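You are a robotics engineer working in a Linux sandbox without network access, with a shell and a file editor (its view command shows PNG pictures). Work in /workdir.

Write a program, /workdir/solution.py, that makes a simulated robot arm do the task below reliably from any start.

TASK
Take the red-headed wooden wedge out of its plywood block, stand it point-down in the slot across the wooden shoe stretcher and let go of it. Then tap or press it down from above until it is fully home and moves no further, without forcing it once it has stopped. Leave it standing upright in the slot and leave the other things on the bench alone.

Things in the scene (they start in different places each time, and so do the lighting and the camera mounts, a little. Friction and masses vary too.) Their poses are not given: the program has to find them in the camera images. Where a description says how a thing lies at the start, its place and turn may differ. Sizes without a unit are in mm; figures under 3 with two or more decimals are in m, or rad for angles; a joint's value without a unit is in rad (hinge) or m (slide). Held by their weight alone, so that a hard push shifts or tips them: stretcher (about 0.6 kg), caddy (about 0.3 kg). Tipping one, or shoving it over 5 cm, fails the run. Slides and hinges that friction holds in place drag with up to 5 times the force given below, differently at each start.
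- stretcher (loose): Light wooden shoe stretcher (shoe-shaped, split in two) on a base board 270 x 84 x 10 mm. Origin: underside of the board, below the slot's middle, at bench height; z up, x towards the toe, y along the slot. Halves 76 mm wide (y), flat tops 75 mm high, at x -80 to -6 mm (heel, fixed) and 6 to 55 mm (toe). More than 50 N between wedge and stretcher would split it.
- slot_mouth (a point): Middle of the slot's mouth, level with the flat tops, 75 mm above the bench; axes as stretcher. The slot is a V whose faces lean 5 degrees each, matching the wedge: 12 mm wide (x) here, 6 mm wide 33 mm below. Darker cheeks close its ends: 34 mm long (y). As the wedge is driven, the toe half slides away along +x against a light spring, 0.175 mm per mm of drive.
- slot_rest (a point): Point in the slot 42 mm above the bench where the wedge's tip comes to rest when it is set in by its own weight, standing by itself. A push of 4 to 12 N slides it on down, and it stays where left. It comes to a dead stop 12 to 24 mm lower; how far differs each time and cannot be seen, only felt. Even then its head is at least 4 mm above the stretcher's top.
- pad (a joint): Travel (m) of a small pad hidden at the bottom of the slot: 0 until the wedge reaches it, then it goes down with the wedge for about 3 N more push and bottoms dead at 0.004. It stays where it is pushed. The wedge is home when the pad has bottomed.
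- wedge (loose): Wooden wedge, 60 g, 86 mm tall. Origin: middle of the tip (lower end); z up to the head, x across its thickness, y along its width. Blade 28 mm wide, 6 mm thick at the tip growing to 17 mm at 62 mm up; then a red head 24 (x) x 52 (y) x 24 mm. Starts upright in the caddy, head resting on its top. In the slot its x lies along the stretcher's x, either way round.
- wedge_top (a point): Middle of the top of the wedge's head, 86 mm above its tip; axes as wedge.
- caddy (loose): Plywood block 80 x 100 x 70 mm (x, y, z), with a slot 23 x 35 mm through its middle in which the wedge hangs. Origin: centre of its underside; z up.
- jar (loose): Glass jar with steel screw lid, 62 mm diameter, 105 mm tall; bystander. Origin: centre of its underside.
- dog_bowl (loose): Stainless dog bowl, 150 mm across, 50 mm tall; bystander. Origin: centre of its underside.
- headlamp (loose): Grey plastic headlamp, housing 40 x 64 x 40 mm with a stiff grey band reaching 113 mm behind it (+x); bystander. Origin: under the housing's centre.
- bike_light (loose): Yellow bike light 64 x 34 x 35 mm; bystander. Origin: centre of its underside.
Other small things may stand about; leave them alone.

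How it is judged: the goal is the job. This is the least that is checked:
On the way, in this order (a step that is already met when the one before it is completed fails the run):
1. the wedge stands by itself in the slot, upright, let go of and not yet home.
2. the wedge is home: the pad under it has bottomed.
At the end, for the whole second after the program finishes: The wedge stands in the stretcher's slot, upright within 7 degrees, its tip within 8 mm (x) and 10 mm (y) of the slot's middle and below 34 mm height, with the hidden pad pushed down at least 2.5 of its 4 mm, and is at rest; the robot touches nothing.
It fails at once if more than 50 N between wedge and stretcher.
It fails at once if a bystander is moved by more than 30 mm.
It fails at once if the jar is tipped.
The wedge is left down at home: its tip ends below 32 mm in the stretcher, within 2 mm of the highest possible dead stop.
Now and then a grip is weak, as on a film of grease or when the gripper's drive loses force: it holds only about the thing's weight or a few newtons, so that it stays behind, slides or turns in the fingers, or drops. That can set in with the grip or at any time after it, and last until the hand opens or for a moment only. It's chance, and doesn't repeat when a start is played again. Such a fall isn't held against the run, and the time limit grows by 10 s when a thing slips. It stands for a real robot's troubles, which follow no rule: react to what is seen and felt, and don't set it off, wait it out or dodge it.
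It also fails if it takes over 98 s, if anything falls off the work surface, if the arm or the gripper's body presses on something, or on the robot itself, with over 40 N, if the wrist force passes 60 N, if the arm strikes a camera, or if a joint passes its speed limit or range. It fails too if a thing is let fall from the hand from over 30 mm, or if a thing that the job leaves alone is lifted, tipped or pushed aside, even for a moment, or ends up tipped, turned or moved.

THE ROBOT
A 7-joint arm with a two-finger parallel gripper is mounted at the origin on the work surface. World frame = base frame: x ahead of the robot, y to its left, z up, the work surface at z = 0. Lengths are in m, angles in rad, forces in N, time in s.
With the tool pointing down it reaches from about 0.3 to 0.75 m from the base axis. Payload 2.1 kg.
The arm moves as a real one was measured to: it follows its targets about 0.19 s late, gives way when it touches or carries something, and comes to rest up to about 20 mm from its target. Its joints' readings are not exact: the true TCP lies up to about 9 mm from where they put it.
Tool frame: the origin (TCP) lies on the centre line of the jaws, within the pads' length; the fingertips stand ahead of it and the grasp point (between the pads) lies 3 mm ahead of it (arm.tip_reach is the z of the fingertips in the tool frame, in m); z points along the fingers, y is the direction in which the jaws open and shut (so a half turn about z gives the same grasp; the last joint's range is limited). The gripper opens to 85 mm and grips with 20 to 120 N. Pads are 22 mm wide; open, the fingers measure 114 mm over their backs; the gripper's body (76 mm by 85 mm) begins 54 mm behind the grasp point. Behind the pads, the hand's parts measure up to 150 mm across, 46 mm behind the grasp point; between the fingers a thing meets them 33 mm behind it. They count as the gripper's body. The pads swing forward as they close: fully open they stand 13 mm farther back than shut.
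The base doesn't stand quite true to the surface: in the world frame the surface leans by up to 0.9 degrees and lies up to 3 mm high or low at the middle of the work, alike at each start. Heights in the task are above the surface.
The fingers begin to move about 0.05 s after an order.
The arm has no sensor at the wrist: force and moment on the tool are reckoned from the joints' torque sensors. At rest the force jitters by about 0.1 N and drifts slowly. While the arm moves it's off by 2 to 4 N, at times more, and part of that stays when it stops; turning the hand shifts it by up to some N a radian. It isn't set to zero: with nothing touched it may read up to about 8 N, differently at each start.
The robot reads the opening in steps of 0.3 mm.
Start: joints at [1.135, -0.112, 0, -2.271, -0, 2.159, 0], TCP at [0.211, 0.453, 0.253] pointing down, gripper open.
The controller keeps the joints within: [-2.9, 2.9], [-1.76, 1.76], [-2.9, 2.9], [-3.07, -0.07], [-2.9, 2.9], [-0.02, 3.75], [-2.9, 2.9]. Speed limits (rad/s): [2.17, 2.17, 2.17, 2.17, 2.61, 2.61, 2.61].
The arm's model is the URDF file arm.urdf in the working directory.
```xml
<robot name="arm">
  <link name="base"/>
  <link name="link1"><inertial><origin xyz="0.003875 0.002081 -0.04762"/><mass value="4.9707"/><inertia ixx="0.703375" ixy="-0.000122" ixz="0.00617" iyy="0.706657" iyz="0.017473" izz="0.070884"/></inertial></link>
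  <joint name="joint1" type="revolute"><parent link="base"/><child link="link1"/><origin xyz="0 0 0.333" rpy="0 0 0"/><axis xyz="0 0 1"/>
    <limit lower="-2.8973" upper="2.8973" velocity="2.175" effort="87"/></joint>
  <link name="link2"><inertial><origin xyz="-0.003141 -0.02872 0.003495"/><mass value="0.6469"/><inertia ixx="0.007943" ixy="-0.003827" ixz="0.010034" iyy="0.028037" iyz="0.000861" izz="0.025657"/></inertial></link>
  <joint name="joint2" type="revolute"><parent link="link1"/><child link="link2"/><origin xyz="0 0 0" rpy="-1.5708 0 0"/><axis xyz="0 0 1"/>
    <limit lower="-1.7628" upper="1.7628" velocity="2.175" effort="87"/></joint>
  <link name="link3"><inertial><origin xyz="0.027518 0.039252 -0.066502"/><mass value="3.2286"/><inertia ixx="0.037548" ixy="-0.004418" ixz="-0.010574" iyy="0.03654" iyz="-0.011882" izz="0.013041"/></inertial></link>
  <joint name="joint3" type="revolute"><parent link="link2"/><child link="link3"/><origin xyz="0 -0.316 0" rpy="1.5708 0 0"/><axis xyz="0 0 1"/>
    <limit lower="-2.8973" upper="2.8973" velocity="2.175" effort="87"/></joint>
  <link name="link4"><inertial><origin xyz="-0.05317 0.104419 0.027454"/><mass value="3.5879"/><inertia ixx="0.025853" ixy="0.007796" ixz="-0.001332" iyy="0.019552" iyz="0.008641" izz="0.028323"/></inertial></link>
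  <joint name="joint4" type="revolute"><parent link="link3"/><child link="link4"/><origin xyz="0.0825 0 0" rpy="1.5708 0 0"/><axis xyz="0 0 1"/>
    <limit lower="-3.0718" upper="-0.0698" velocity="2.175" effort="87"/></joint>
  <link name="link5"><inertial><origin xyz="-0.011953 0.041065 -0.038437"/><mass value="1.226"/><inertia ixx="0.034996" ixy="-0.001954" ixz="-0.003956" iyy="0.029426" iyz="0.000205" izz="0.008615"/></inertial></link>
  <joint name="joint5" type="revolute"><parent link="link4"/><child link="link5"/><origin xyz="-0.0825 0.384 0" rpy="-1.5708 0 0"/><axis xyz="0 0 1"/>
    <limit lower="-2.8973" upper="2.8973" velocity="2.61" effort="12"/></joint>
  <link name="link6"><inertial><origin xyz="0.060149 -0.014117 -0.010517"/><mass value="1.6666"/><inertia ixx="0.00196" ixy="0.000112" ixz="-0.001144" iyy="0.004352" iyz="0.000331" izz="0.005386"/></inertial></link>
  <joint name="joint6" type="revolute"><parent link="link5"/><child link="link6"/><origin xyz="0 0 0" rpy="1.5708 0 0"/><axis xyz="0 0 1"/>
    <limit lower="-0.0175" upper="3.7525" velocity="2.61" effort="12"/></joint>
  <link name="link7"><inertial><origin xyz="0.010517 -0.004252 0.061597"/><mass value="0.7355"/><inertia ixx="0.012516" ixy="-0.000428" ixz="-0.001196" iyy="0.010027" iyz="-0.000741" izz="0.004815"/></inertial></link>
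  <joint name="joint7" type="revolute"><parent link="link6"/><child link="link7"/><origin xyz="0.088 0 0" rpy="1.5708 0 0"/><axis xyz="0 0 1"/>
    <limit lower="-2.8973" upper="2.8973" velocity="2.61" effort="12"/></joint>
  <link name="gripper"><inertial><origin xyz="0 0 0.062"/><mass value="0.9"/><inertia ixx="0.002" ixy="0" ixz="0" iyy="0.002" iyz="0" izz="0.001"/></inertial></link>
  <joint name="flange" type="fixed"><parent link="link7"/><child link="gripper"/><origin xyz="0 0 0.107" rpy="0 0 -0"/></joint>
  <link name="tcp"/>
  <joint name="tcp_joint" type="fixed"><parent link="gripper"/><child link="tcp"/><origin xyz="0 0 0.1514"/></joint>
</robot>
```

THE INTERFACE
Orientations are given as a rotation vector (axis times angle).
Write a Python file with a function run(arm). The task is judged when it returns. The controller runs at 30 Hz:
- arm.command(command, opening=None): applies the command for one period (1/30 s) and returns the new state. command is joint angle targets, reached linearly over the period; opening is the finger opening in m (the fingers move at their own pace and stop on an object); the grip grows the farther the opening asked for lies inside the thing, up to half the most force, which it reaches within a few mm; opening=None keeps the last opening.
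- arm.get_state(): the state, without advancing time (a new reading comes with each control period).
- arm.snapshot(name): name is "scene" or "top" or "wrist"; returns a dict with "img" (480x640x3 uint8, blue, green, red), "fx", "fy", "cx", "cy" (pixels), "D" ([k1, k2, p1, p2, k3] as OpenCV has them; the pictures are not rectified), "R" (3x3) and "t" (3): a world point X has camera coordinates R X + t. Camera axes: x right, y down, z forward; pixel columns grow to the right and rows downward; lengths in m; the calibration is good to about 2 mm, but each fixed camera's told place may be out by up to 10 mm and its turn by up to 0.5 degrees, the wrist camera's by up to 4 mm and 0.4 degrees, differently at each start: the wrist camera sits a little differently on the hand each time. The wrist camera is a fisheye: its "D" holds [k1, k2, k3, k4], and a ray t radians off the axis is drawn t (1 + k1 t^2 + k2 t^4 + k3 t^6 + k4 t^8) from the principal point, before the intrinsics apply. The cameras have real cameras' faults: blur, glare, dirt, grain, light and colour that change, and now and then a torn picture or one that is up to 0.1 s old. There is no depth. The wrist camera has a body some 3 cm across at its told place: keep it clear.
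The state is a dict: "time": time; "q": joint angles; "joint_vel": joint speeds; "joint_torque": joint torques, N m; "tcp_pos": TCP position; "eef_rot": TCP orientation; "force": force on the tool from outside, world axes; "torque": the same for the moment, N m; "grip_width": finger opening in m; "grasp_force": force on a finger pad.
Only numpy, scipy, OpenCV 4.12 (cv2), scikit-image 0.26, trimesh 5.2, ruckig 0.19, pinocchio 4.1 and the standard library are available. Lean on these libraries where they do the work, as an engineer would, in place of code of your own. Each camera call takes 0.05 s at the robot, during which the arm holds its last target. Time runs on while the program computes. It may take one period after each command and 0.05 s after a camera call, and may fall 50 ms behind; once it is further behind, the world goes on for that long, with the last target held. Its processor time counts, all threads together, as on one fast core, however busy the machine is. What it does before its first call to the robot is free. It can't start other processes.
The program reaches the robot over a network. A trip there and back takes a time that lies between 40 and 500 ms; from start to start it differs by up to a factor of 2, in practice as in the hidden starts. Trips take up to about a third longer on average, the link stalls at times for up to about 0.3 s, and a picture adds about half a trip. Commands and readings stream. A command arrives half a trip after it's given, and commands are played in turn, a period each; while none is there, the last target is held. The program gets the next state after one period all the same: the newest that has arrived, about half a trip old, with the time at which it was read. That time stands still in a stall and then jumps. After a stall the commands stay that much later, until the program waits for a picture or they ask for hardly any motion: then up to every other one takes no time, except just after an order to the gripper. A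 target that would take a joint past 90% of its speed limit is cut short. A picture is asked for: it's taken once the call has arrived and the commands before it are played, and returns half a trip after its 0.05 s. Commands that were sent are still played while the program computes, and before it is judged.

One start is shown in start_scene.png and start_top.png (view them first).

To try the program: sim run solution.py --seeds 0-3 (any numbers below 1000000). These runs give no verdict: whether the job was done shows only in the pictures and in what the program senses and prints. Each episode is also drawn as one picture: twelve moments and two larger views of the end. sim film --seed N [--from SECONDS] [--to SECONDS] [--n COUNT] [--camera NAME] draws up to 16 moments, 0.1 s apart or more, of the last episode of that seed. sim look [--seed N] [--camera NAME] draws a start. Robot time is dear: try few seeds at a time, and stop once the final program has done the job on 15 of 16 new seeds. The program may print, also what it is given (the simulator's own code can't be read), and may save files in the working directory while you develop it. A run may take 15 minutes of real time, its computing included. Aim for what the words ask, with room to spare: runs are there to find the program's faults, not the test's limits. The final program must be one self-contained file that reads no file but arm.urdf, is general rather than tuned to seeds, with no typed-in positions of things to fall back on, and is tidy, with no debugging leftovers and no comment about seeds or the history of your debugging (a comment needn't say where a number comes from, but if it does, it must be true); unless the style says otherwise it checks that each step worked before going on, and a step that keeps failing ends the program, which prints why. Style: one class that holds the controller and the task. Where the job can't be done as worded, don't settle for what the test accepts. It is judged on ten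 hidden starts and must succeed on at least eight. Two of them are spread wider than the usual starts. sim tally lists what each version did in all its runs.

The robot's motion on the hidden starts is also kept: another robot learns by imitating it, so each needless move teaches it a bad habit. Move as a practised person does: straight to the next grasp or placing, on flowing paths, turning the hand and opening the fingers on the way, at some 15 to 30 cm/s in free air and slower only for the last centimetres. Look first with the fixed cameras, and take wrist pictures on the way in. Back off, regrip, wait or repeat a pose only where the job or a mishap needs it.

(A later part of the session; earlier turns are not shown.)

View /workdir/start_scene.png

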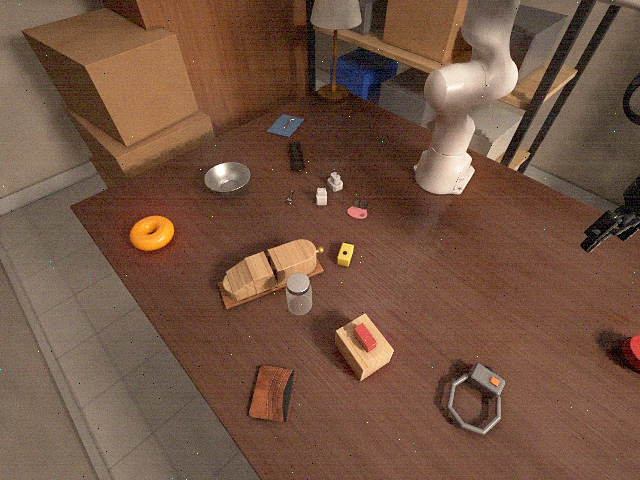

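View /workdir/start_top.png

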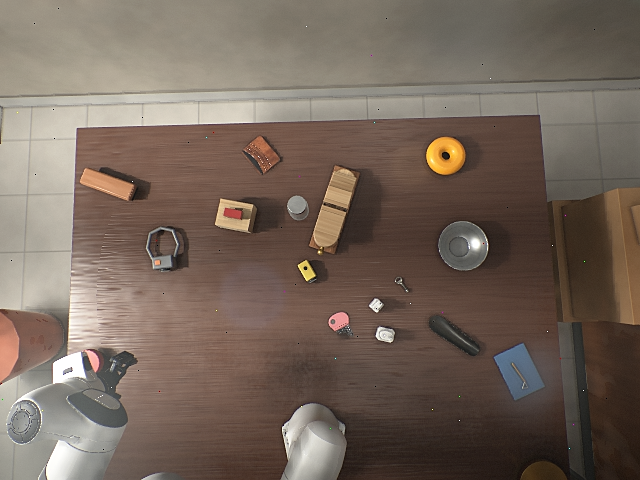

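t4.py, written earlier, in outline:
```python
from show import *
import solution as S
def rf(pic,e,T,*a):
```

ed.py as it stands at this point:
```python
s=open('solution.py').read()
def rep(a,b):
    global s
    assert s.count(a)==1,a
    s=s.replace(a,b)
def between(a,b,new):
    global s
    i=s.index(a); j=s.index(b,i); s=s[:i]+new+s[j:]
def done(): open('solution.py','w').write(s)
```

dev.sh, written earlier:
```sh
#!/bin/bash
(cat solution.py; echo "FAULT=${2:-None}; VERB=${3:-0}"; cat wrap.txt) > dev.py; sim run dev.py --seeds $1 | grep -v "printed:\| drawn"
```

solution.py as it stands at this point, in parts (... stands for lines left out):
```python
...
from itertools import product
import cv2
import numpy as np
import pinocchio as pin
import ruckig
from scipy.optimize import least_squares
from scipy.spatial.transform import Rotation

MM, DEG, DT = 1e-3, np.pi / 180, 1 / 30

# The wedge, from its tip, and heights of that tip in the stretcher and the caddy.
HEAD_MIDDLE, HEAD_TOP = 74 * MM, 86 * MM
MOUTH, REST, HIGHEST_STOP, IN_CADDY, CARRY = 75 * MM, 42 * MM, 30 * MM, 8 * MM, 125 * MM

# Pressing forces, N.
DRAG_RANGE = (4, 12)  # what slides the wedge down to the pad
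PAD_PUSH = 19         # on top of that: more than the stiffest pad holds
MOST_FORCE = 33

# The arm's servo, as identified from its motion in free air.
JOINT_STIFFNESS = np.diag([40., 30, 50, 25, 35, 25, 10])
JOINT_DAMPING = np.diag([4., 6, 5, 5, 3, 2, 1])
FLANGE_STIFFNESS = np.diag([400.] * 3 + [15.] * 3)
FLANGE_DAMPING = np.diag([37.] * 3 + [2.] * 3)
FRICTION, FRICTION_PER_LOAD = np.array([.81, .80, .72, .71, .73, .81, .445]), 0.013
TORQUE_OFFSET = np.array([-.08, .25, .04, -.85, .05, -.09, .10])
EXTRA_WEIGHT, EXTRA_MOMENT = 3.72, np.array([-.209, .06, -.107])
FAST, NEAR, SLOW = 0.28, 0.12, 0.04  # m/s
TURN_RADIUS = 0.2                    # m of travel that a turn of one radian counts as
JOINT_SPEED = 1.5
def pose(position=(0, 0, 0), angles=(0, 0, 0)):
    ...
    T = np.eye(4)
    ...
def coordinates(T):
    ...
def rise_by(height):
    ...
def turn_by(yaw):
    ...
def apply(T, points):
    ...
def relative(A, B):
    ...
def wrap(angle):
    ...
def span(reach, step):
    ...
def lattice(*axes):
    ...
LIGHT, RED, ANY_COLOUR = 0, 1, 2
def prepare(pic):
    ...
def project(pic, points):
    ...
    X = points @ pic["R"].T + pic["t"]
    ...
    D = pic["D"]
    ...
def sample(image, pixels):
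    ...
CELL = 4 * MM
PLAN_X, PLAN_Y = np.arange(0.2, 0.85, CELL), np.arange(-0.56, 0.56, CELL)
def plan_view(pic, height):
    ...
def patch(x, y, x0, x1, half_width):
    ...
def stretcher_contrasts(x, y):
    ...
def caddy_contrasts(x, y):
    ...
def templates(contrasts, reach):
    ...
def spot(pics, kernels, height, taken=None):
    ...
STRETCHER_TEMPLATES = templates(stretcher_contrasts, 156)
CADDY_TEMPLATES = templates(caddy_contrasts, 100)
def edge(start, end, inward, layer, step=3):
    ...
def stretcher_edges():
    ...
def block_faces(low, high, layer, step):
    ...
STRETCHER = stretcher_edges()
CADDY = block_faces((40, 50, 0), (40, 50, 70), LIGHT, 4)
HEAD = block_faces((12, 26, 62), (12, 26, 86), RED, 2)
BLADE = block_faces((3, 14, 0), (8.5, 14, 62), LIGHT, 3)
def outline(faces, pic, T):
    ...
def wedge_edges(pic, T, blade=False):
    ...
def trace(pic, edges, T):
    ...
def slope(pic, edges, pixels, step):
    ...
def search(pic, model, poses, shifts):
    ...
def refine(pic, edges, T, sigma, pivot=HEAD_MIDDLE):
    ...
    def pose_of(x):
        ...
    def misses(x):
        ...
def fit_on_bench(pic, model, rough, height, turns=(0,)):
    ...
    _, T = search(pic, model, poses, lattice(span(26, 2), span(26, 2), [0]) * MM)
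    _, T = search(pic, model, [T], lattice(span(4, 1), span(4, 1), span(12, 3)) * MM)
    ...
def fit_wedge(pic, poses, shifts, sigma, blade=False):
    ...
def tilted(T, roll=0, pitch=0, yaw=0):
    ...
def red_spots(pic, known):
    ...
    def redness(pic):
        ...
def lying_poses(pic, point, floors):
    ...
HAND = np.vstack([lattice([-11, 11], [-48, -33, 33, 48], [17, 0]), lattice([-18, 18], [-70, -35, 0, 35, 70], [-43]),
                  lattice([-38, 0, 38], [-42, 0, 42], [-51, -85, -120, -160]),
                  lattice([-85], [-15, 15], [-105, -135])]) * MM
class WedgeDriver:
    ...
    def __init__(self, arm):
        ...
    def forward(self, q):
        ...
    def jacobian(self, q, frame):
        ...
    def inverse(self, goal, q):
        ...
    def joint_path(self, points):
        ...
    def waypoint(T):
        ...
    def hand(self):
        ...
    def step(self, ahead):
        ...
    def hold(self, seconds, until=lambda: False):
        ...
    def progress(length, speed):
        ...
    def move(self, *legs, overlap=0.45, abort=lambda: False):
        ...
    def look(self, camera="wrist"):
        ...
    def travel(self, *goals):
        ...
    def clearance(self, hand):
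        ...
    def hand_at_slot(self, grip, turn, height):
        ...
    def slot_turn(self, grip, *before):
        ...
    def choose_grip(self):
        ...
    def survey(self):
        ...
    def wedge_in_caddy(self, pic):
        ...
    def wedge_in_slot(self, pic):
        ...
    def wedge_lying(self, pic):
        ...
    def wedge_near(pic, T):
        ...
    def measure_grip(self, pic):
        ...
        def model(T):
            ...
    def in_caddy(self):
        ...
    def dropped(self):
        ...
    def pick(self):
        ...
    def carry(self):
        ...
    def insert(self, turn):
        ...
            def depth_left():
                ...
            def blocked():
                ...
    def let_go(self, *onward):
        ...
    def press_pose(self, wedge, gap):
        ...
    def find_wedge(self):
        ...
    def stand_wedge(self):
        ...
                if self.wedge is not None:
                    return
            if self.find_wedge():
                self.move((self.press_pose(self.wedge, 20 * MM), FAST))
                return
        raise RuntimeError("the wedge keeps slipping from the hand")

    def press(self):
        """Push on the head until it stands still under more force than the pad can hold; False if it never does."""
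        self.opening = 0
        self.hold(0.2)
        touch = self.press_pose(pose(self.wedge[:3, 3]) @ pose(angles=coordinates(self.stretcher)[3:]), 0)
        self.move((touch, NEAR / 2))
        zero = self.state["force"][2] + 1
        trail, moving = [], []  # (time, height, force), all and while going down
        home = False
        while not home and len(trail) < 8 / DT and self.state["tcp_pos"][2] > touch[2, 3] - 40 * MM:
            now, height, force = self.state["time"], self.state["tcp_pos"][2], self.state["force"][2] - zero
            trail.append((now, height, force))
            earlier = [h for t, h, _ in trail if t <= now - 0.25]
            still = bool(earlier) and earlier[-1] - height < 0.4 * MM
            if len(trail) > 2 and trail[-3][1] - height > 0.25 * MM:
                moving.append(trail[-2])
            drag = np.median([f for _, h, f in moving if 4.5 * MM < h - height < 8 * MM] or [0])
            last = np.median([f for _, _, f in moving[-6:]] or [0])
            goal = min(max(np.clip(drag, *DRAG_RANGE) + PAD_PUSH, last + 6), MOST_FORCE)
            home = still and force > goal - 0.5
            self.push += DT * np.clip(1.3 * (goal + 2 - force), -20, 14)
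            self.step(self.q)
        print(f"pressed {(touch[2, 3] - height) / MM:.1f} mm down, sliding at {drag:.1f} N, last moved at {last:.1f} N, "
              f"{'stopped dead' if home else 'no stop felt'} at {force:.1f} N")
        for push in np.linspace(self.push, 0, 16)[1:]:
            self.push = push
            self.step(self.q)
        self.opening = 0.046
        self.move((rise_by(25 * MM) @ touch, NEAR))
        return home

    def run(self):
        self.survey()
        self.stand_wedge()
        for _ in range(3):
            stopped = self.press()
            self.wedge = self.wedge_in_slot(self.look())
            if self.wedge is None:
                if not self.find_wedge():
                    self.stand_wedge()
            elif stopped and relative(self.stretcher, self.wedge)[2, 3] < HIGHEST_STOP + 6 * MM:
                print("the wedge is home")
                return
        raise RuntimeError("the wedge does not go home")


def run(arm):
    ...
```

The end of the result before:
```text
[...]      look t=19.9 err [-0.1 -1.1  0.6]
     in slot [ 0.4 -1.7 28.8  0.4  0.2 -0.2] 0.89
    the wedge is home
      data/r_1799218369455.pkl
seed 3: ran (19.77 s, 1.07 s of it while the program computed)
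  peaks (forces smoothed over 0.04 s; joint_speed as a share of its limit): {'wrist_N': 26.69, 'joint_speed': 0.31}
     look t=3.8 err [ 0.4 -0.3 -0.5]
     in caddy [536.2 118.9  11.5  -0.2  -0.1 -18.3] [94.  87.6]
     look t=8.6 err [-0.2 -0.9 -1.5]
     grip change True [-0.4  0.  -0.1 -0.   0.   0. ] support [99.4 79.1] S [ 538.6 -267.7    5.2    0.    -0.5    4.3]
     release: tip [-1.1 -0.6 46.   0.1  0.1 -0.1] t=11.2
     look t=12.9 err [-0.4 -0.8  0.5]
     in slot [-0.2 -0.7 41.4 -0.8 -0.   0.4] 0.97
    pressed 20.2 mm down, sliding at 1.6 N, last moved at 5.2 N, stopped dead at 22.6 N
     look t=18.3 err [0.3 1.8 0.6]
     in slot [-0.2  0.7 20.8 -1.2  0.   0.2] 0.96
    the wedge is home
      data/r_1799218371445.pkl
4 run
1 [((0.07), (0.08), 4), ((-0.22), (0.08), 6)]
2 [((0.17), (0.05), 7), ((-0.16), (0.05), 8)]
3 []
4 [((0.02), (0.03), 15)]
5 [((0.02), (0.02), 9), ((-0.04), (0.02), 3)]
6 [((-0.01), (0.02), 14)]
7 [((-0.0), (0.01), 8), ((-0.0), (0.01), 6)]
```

```bash
cd /workdir; cat > pp.py <<'E'
from t4 import *
pan=[]
for p in load(sys.argv[1:]):
    L=p['log']; i=[k for k,l in enumerate(L) if l['push']>0][0]; L=L[i-25:]; g=lambda k:np.array([l[k] for l in L]); t=g('time')
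    q=g('q')-g('q')[0]
    pan+=[('pos',t,(g('tcp_pos')-g('pd')[25])[:,:].clip(-.03,.005)*1e3),('F',t,np.c_[g('force')]),('q1357',t,q[:,::2]/DEG)]
plot(pan,H=160)
E
python pp.py 4; sim film --seed 1 --from 10 --to 22 --n 12
```

View /workdir/a.png

```text
picture: /workdir/pics/part_0_1.png
```

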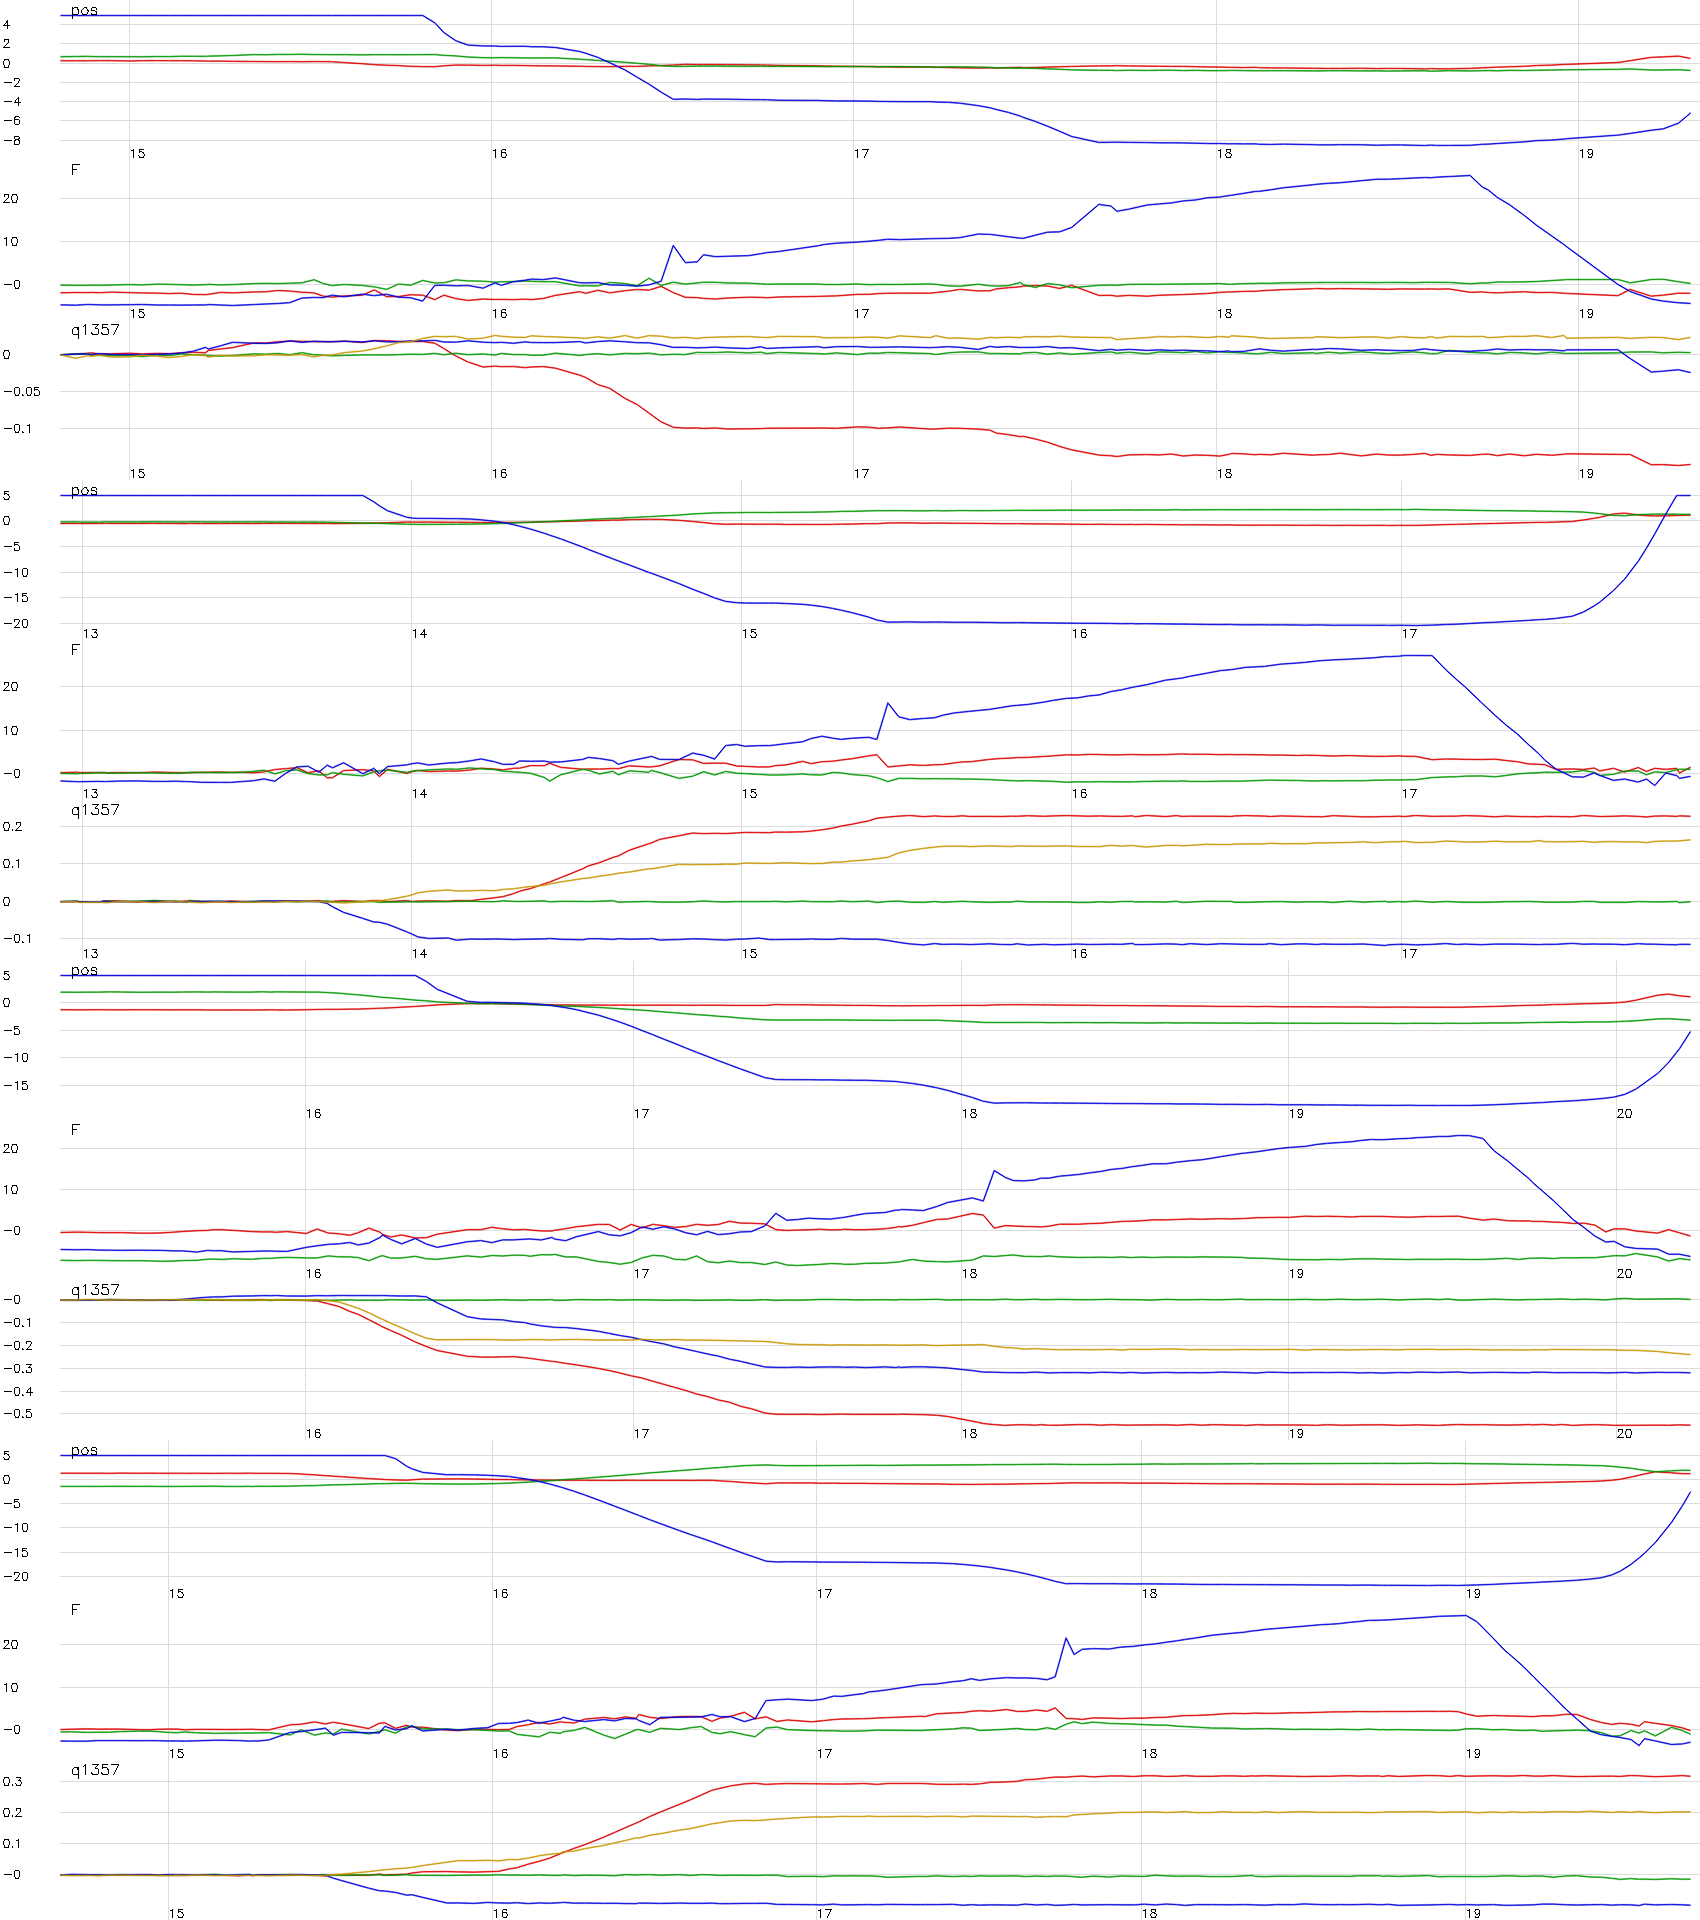

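View /workdir/pics/part_0_1.png

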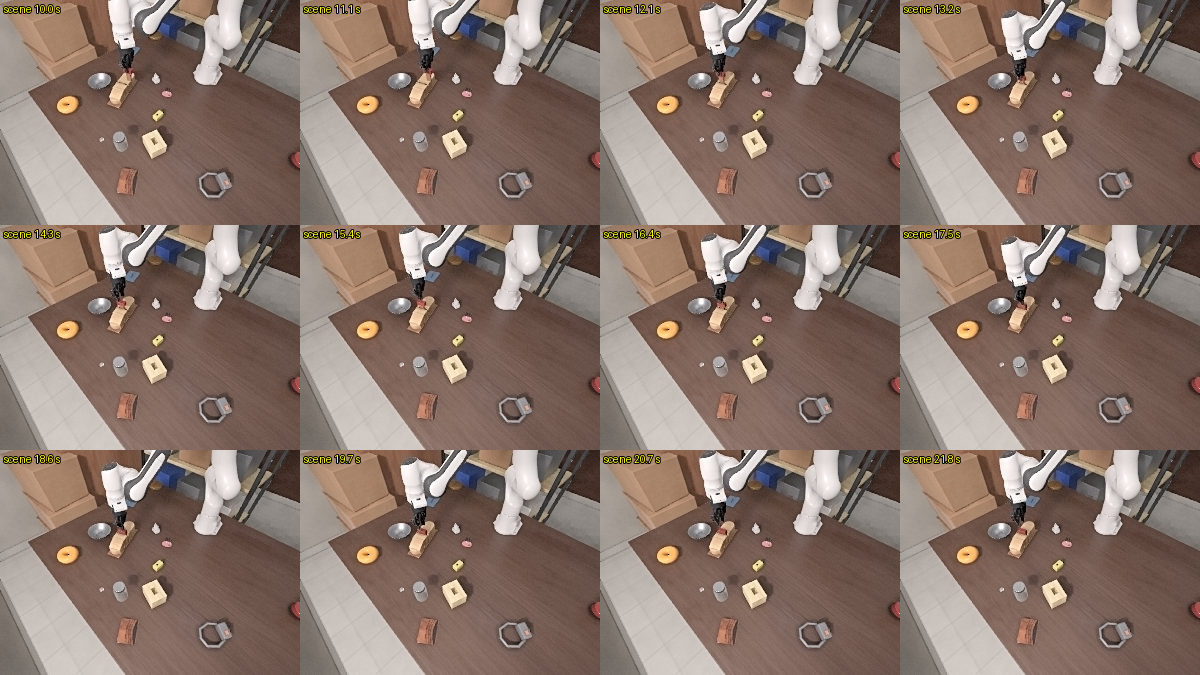

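```bash
cd /workdir; python - <<'E'
from ed import *
between("    def press(self","    def run(self",'''    def press(self):
        """Push on the head until it stands still under more force than the pad holds; False if it never does."""
        place = np.r_[self.wedge[:2, 3], self.stretcher[2, 3] + MIDDLE_STOP]
        low = self.press_pose(pose(place, (0, 0, coordinates(self.stretcher)[5])), 0)
        trail = []

        def record():
            trail.append((self.state["time"], self.state["tcp_pos"][2], self.state["force"][2]))
            return False

        self.opening = 0
        self.hold(0.2)
        self.move((low, SLOW), abort=record)
        zero = np.median([force for _, _, force in trail[-15:]]) 
        home = False
        for _ in range(round(6 / DT)):
            times, heights, forces = np.transpose(trail)
            forces, above = forces - zero, heights - heights[-1]
            moving = np.r_[False, heights[:-2] - heights[2:] > 0.25 * MM, False]
            before_pad = moving & (above > 4.5 * MM) & (above < 8 * MM)
            drag = np.median(forces[before_pad]) if before_pad.any() else 0
            last = np.median(forces[moving][-6:]) if moving.any() else 0
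            goal = min(max(max(drag, LEAST_DRAG) + PAD_PUSH, last + 6), MOST_FORCE)
            still = np.interp(times[-1] - 0.25, times, above) < 0.4 * MM
            home = still and forces[-1] > goal
            if home or heights[-1] < low[2, 3] - 20 * MM:
                break
            self.push += DT * np.clip(1.2 * (goal + 2.5 - forces[-1]), -20, 14)
            self.step(self.q)
            record()
        print(f"the wedge slid at {drag:.0f} N, last moved at {last:.0f} N and "
              f"{'stood still' if home else 'gave no dead stop'} at {forces[-1]:.0f} N")
        for push in np.linspace(self.push, 0, 12)[1:]:
            self.push = push
            self.step(self.q)
        self.opening = 0.046
        self.move((rise_by(40 * MM) @ low, NEAR))
        return home

''')
rep('''        zero = np.median([force for _, _, force in trail[-15:]]) 
''','''        # The force reading has an offset; take it while the hand was going down through free air.
        heights, forces = np.transpose(trail)[1:]
        zero = np.median(forces[heights > heights[0] - 14 * MM][-8:])
''')
rep("MOUTH, REST, HIGHEST_STOP, IN_CADDY, CARRY = 75 * MM, 42 * MM, 30 * MM, 8 * MM, 125 * MM","MOUTH, REST, HIGHEST_STOP, MIDDLE_STOP = 75 * MM, 42 * MM, 30 * MM, 24 * MM\nIN_CADDY, CARRY = 8 * MM, 125 * MM")
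between("DRAG_RANGE","MOST_FORCE","""LEAST_DRAG = 3  # what slides the wedge down to the pad
PAD_PUSH = 18   # on top of that: more than the stiffest pad holds
""")
done()
E
./dev.sh 8 "(50,10,.04)"; ./dev.sh 9 "(0,25,.03)"; ./dev.sh 10 "(38,10,.04)"
```

```text
seed 8: ran (27.48 s, 1.05 s of it while the program computed)
  peaks (forces smoothed over 0.04 s; joint_speed as a share of its limit): {'wrist_N': 23.16, 'joint_speed': 0.34}
     in caddy [ 560.6 -153.9   12.9    0.    -0.1   11.2] [88.1 91. ]
    the wedge is not where it should be; looking for it
     in caddy [ 560.  -154.9   13.9   -0.1   -0.    10.8] [100.  91.]
     in caddy [ 559.6 -153.8   13.5   -0.1    0.    11.1] [94.  88.8]
     grip change True [-1.4 -0.1 -0.1  0.  -0.  -0.2] support [99.4 67. ] S [420.2 337.6   4.1  -0.2  -0.9  14.8]
     release: tip [-0.9 -0.  45.3 -0.   0.1  0.1] t=19.1
     in slot [-0.4  1.1 39.7  1.7  0.4  0.2] 0.99
    the wedge slid at 1 N, last moved at 12 N and stood still at 21 N
     in slot [ 1.3  1.8 22.2  1.5  0.2  0.2] 0.94
    the wedge is home
      data/r_1799218555867.pkl
1 run
seed 9: ran (26.49 s, 1.66 s of it while the program computed)
  peaks (forces smoothed over 0.04 s; joint_speed as a share of its limit): {'wrist_N': 24.27, 'joint_speed': 0.29}
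     in caddy [471.5  82.9  13.2   0.   -0.1  41.4] [ 91. 100.]
    the wedge is not where it should be; looking for it
     in caddy [472.7  83.2  14.9  -0.2   0.   42.4] [100.   98.4]
     in caddy [472.8  84.2  12.5   0.   -0.1  42.4] [94.  97.8]
     grip change True [ 1.9  0.1 -0.1  0.   0.   0.1] support [87.4 74.7] S [ 467.2 -227.4    4.9   -0.3   -0.6   14.6]
     release: tip [ 0.3 -0.  45.5  0.  -0.  -0.1] t=18.2
     in slot [ 0.8 -1.3 40.4  0.3  0.1  0.2] 0.89
    the wedge slid at 1 N, last moved at 13 N and stood still at 21 N
     in slot [ 1.5 -3.  27.1  0.1  0.2  0.1] 0.96
    the wedge is home
      data/r_1799218625238.pkl
1 run
seed 10: ran (44.18 s, 5.01 s of it while the program computed)
  peaks (forces smoothed over 0.04 s; joint_speed as a share of its limit): {'wrist_N': 15.99, 'joint_speed': 0.63}
     in caddy [ 443.5 -314.9   13.1   -0.3    0.2    0.5] [86.8 92.2]
    the wedge is not where it should be; looking for it
     in caddy None [92.2 41.2]
     in slot None 0.22
     lying [ 478.2 -218.6    5.1  -17.1   83.7   20.3] 0.8631578947368421
     grip change True [-0.3  2.7 -0.1 -0.  -0.   0.2] support [58.9 71.3] S [556.6 195.5  -0.4  -0.1   0.5 -18. ]
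    the tip met the slot's rim; looking again
     grip change True [0.4 0.  0.1 0.  0.  0. ] support [64.  74.8] S [556.1 195.7   0.1  -0.2   0.  -18. ]
    the tip met the slot's rim; looking again
     grip change True [0.7 0.3 0.3 0.  0.  0.1] support [66.3 72.2] S [555.4 195.9  -1.3  -0.2   0.1 -18. ]
    the tip met the slot's rim; looking again
     grip change True [-0.2 -0.1 -0.   0.   0.   0. ] support [64. 73.] S [555.9 195.6  -0.9  -0.2   0.2 -18. ]
    the tip met the slot's rim; looking again
     grip change True [ 0. -0.  0.  0.  0.  0.] support [63.4 74.8] S [556.2 195.6  -0.1  -0.2   0.2 -18. ]
    the tip met the slot's rim; looking again
    stopped: the arm cannot reach where it has to go
      data/r_1799218778639.pkl
1 run
```

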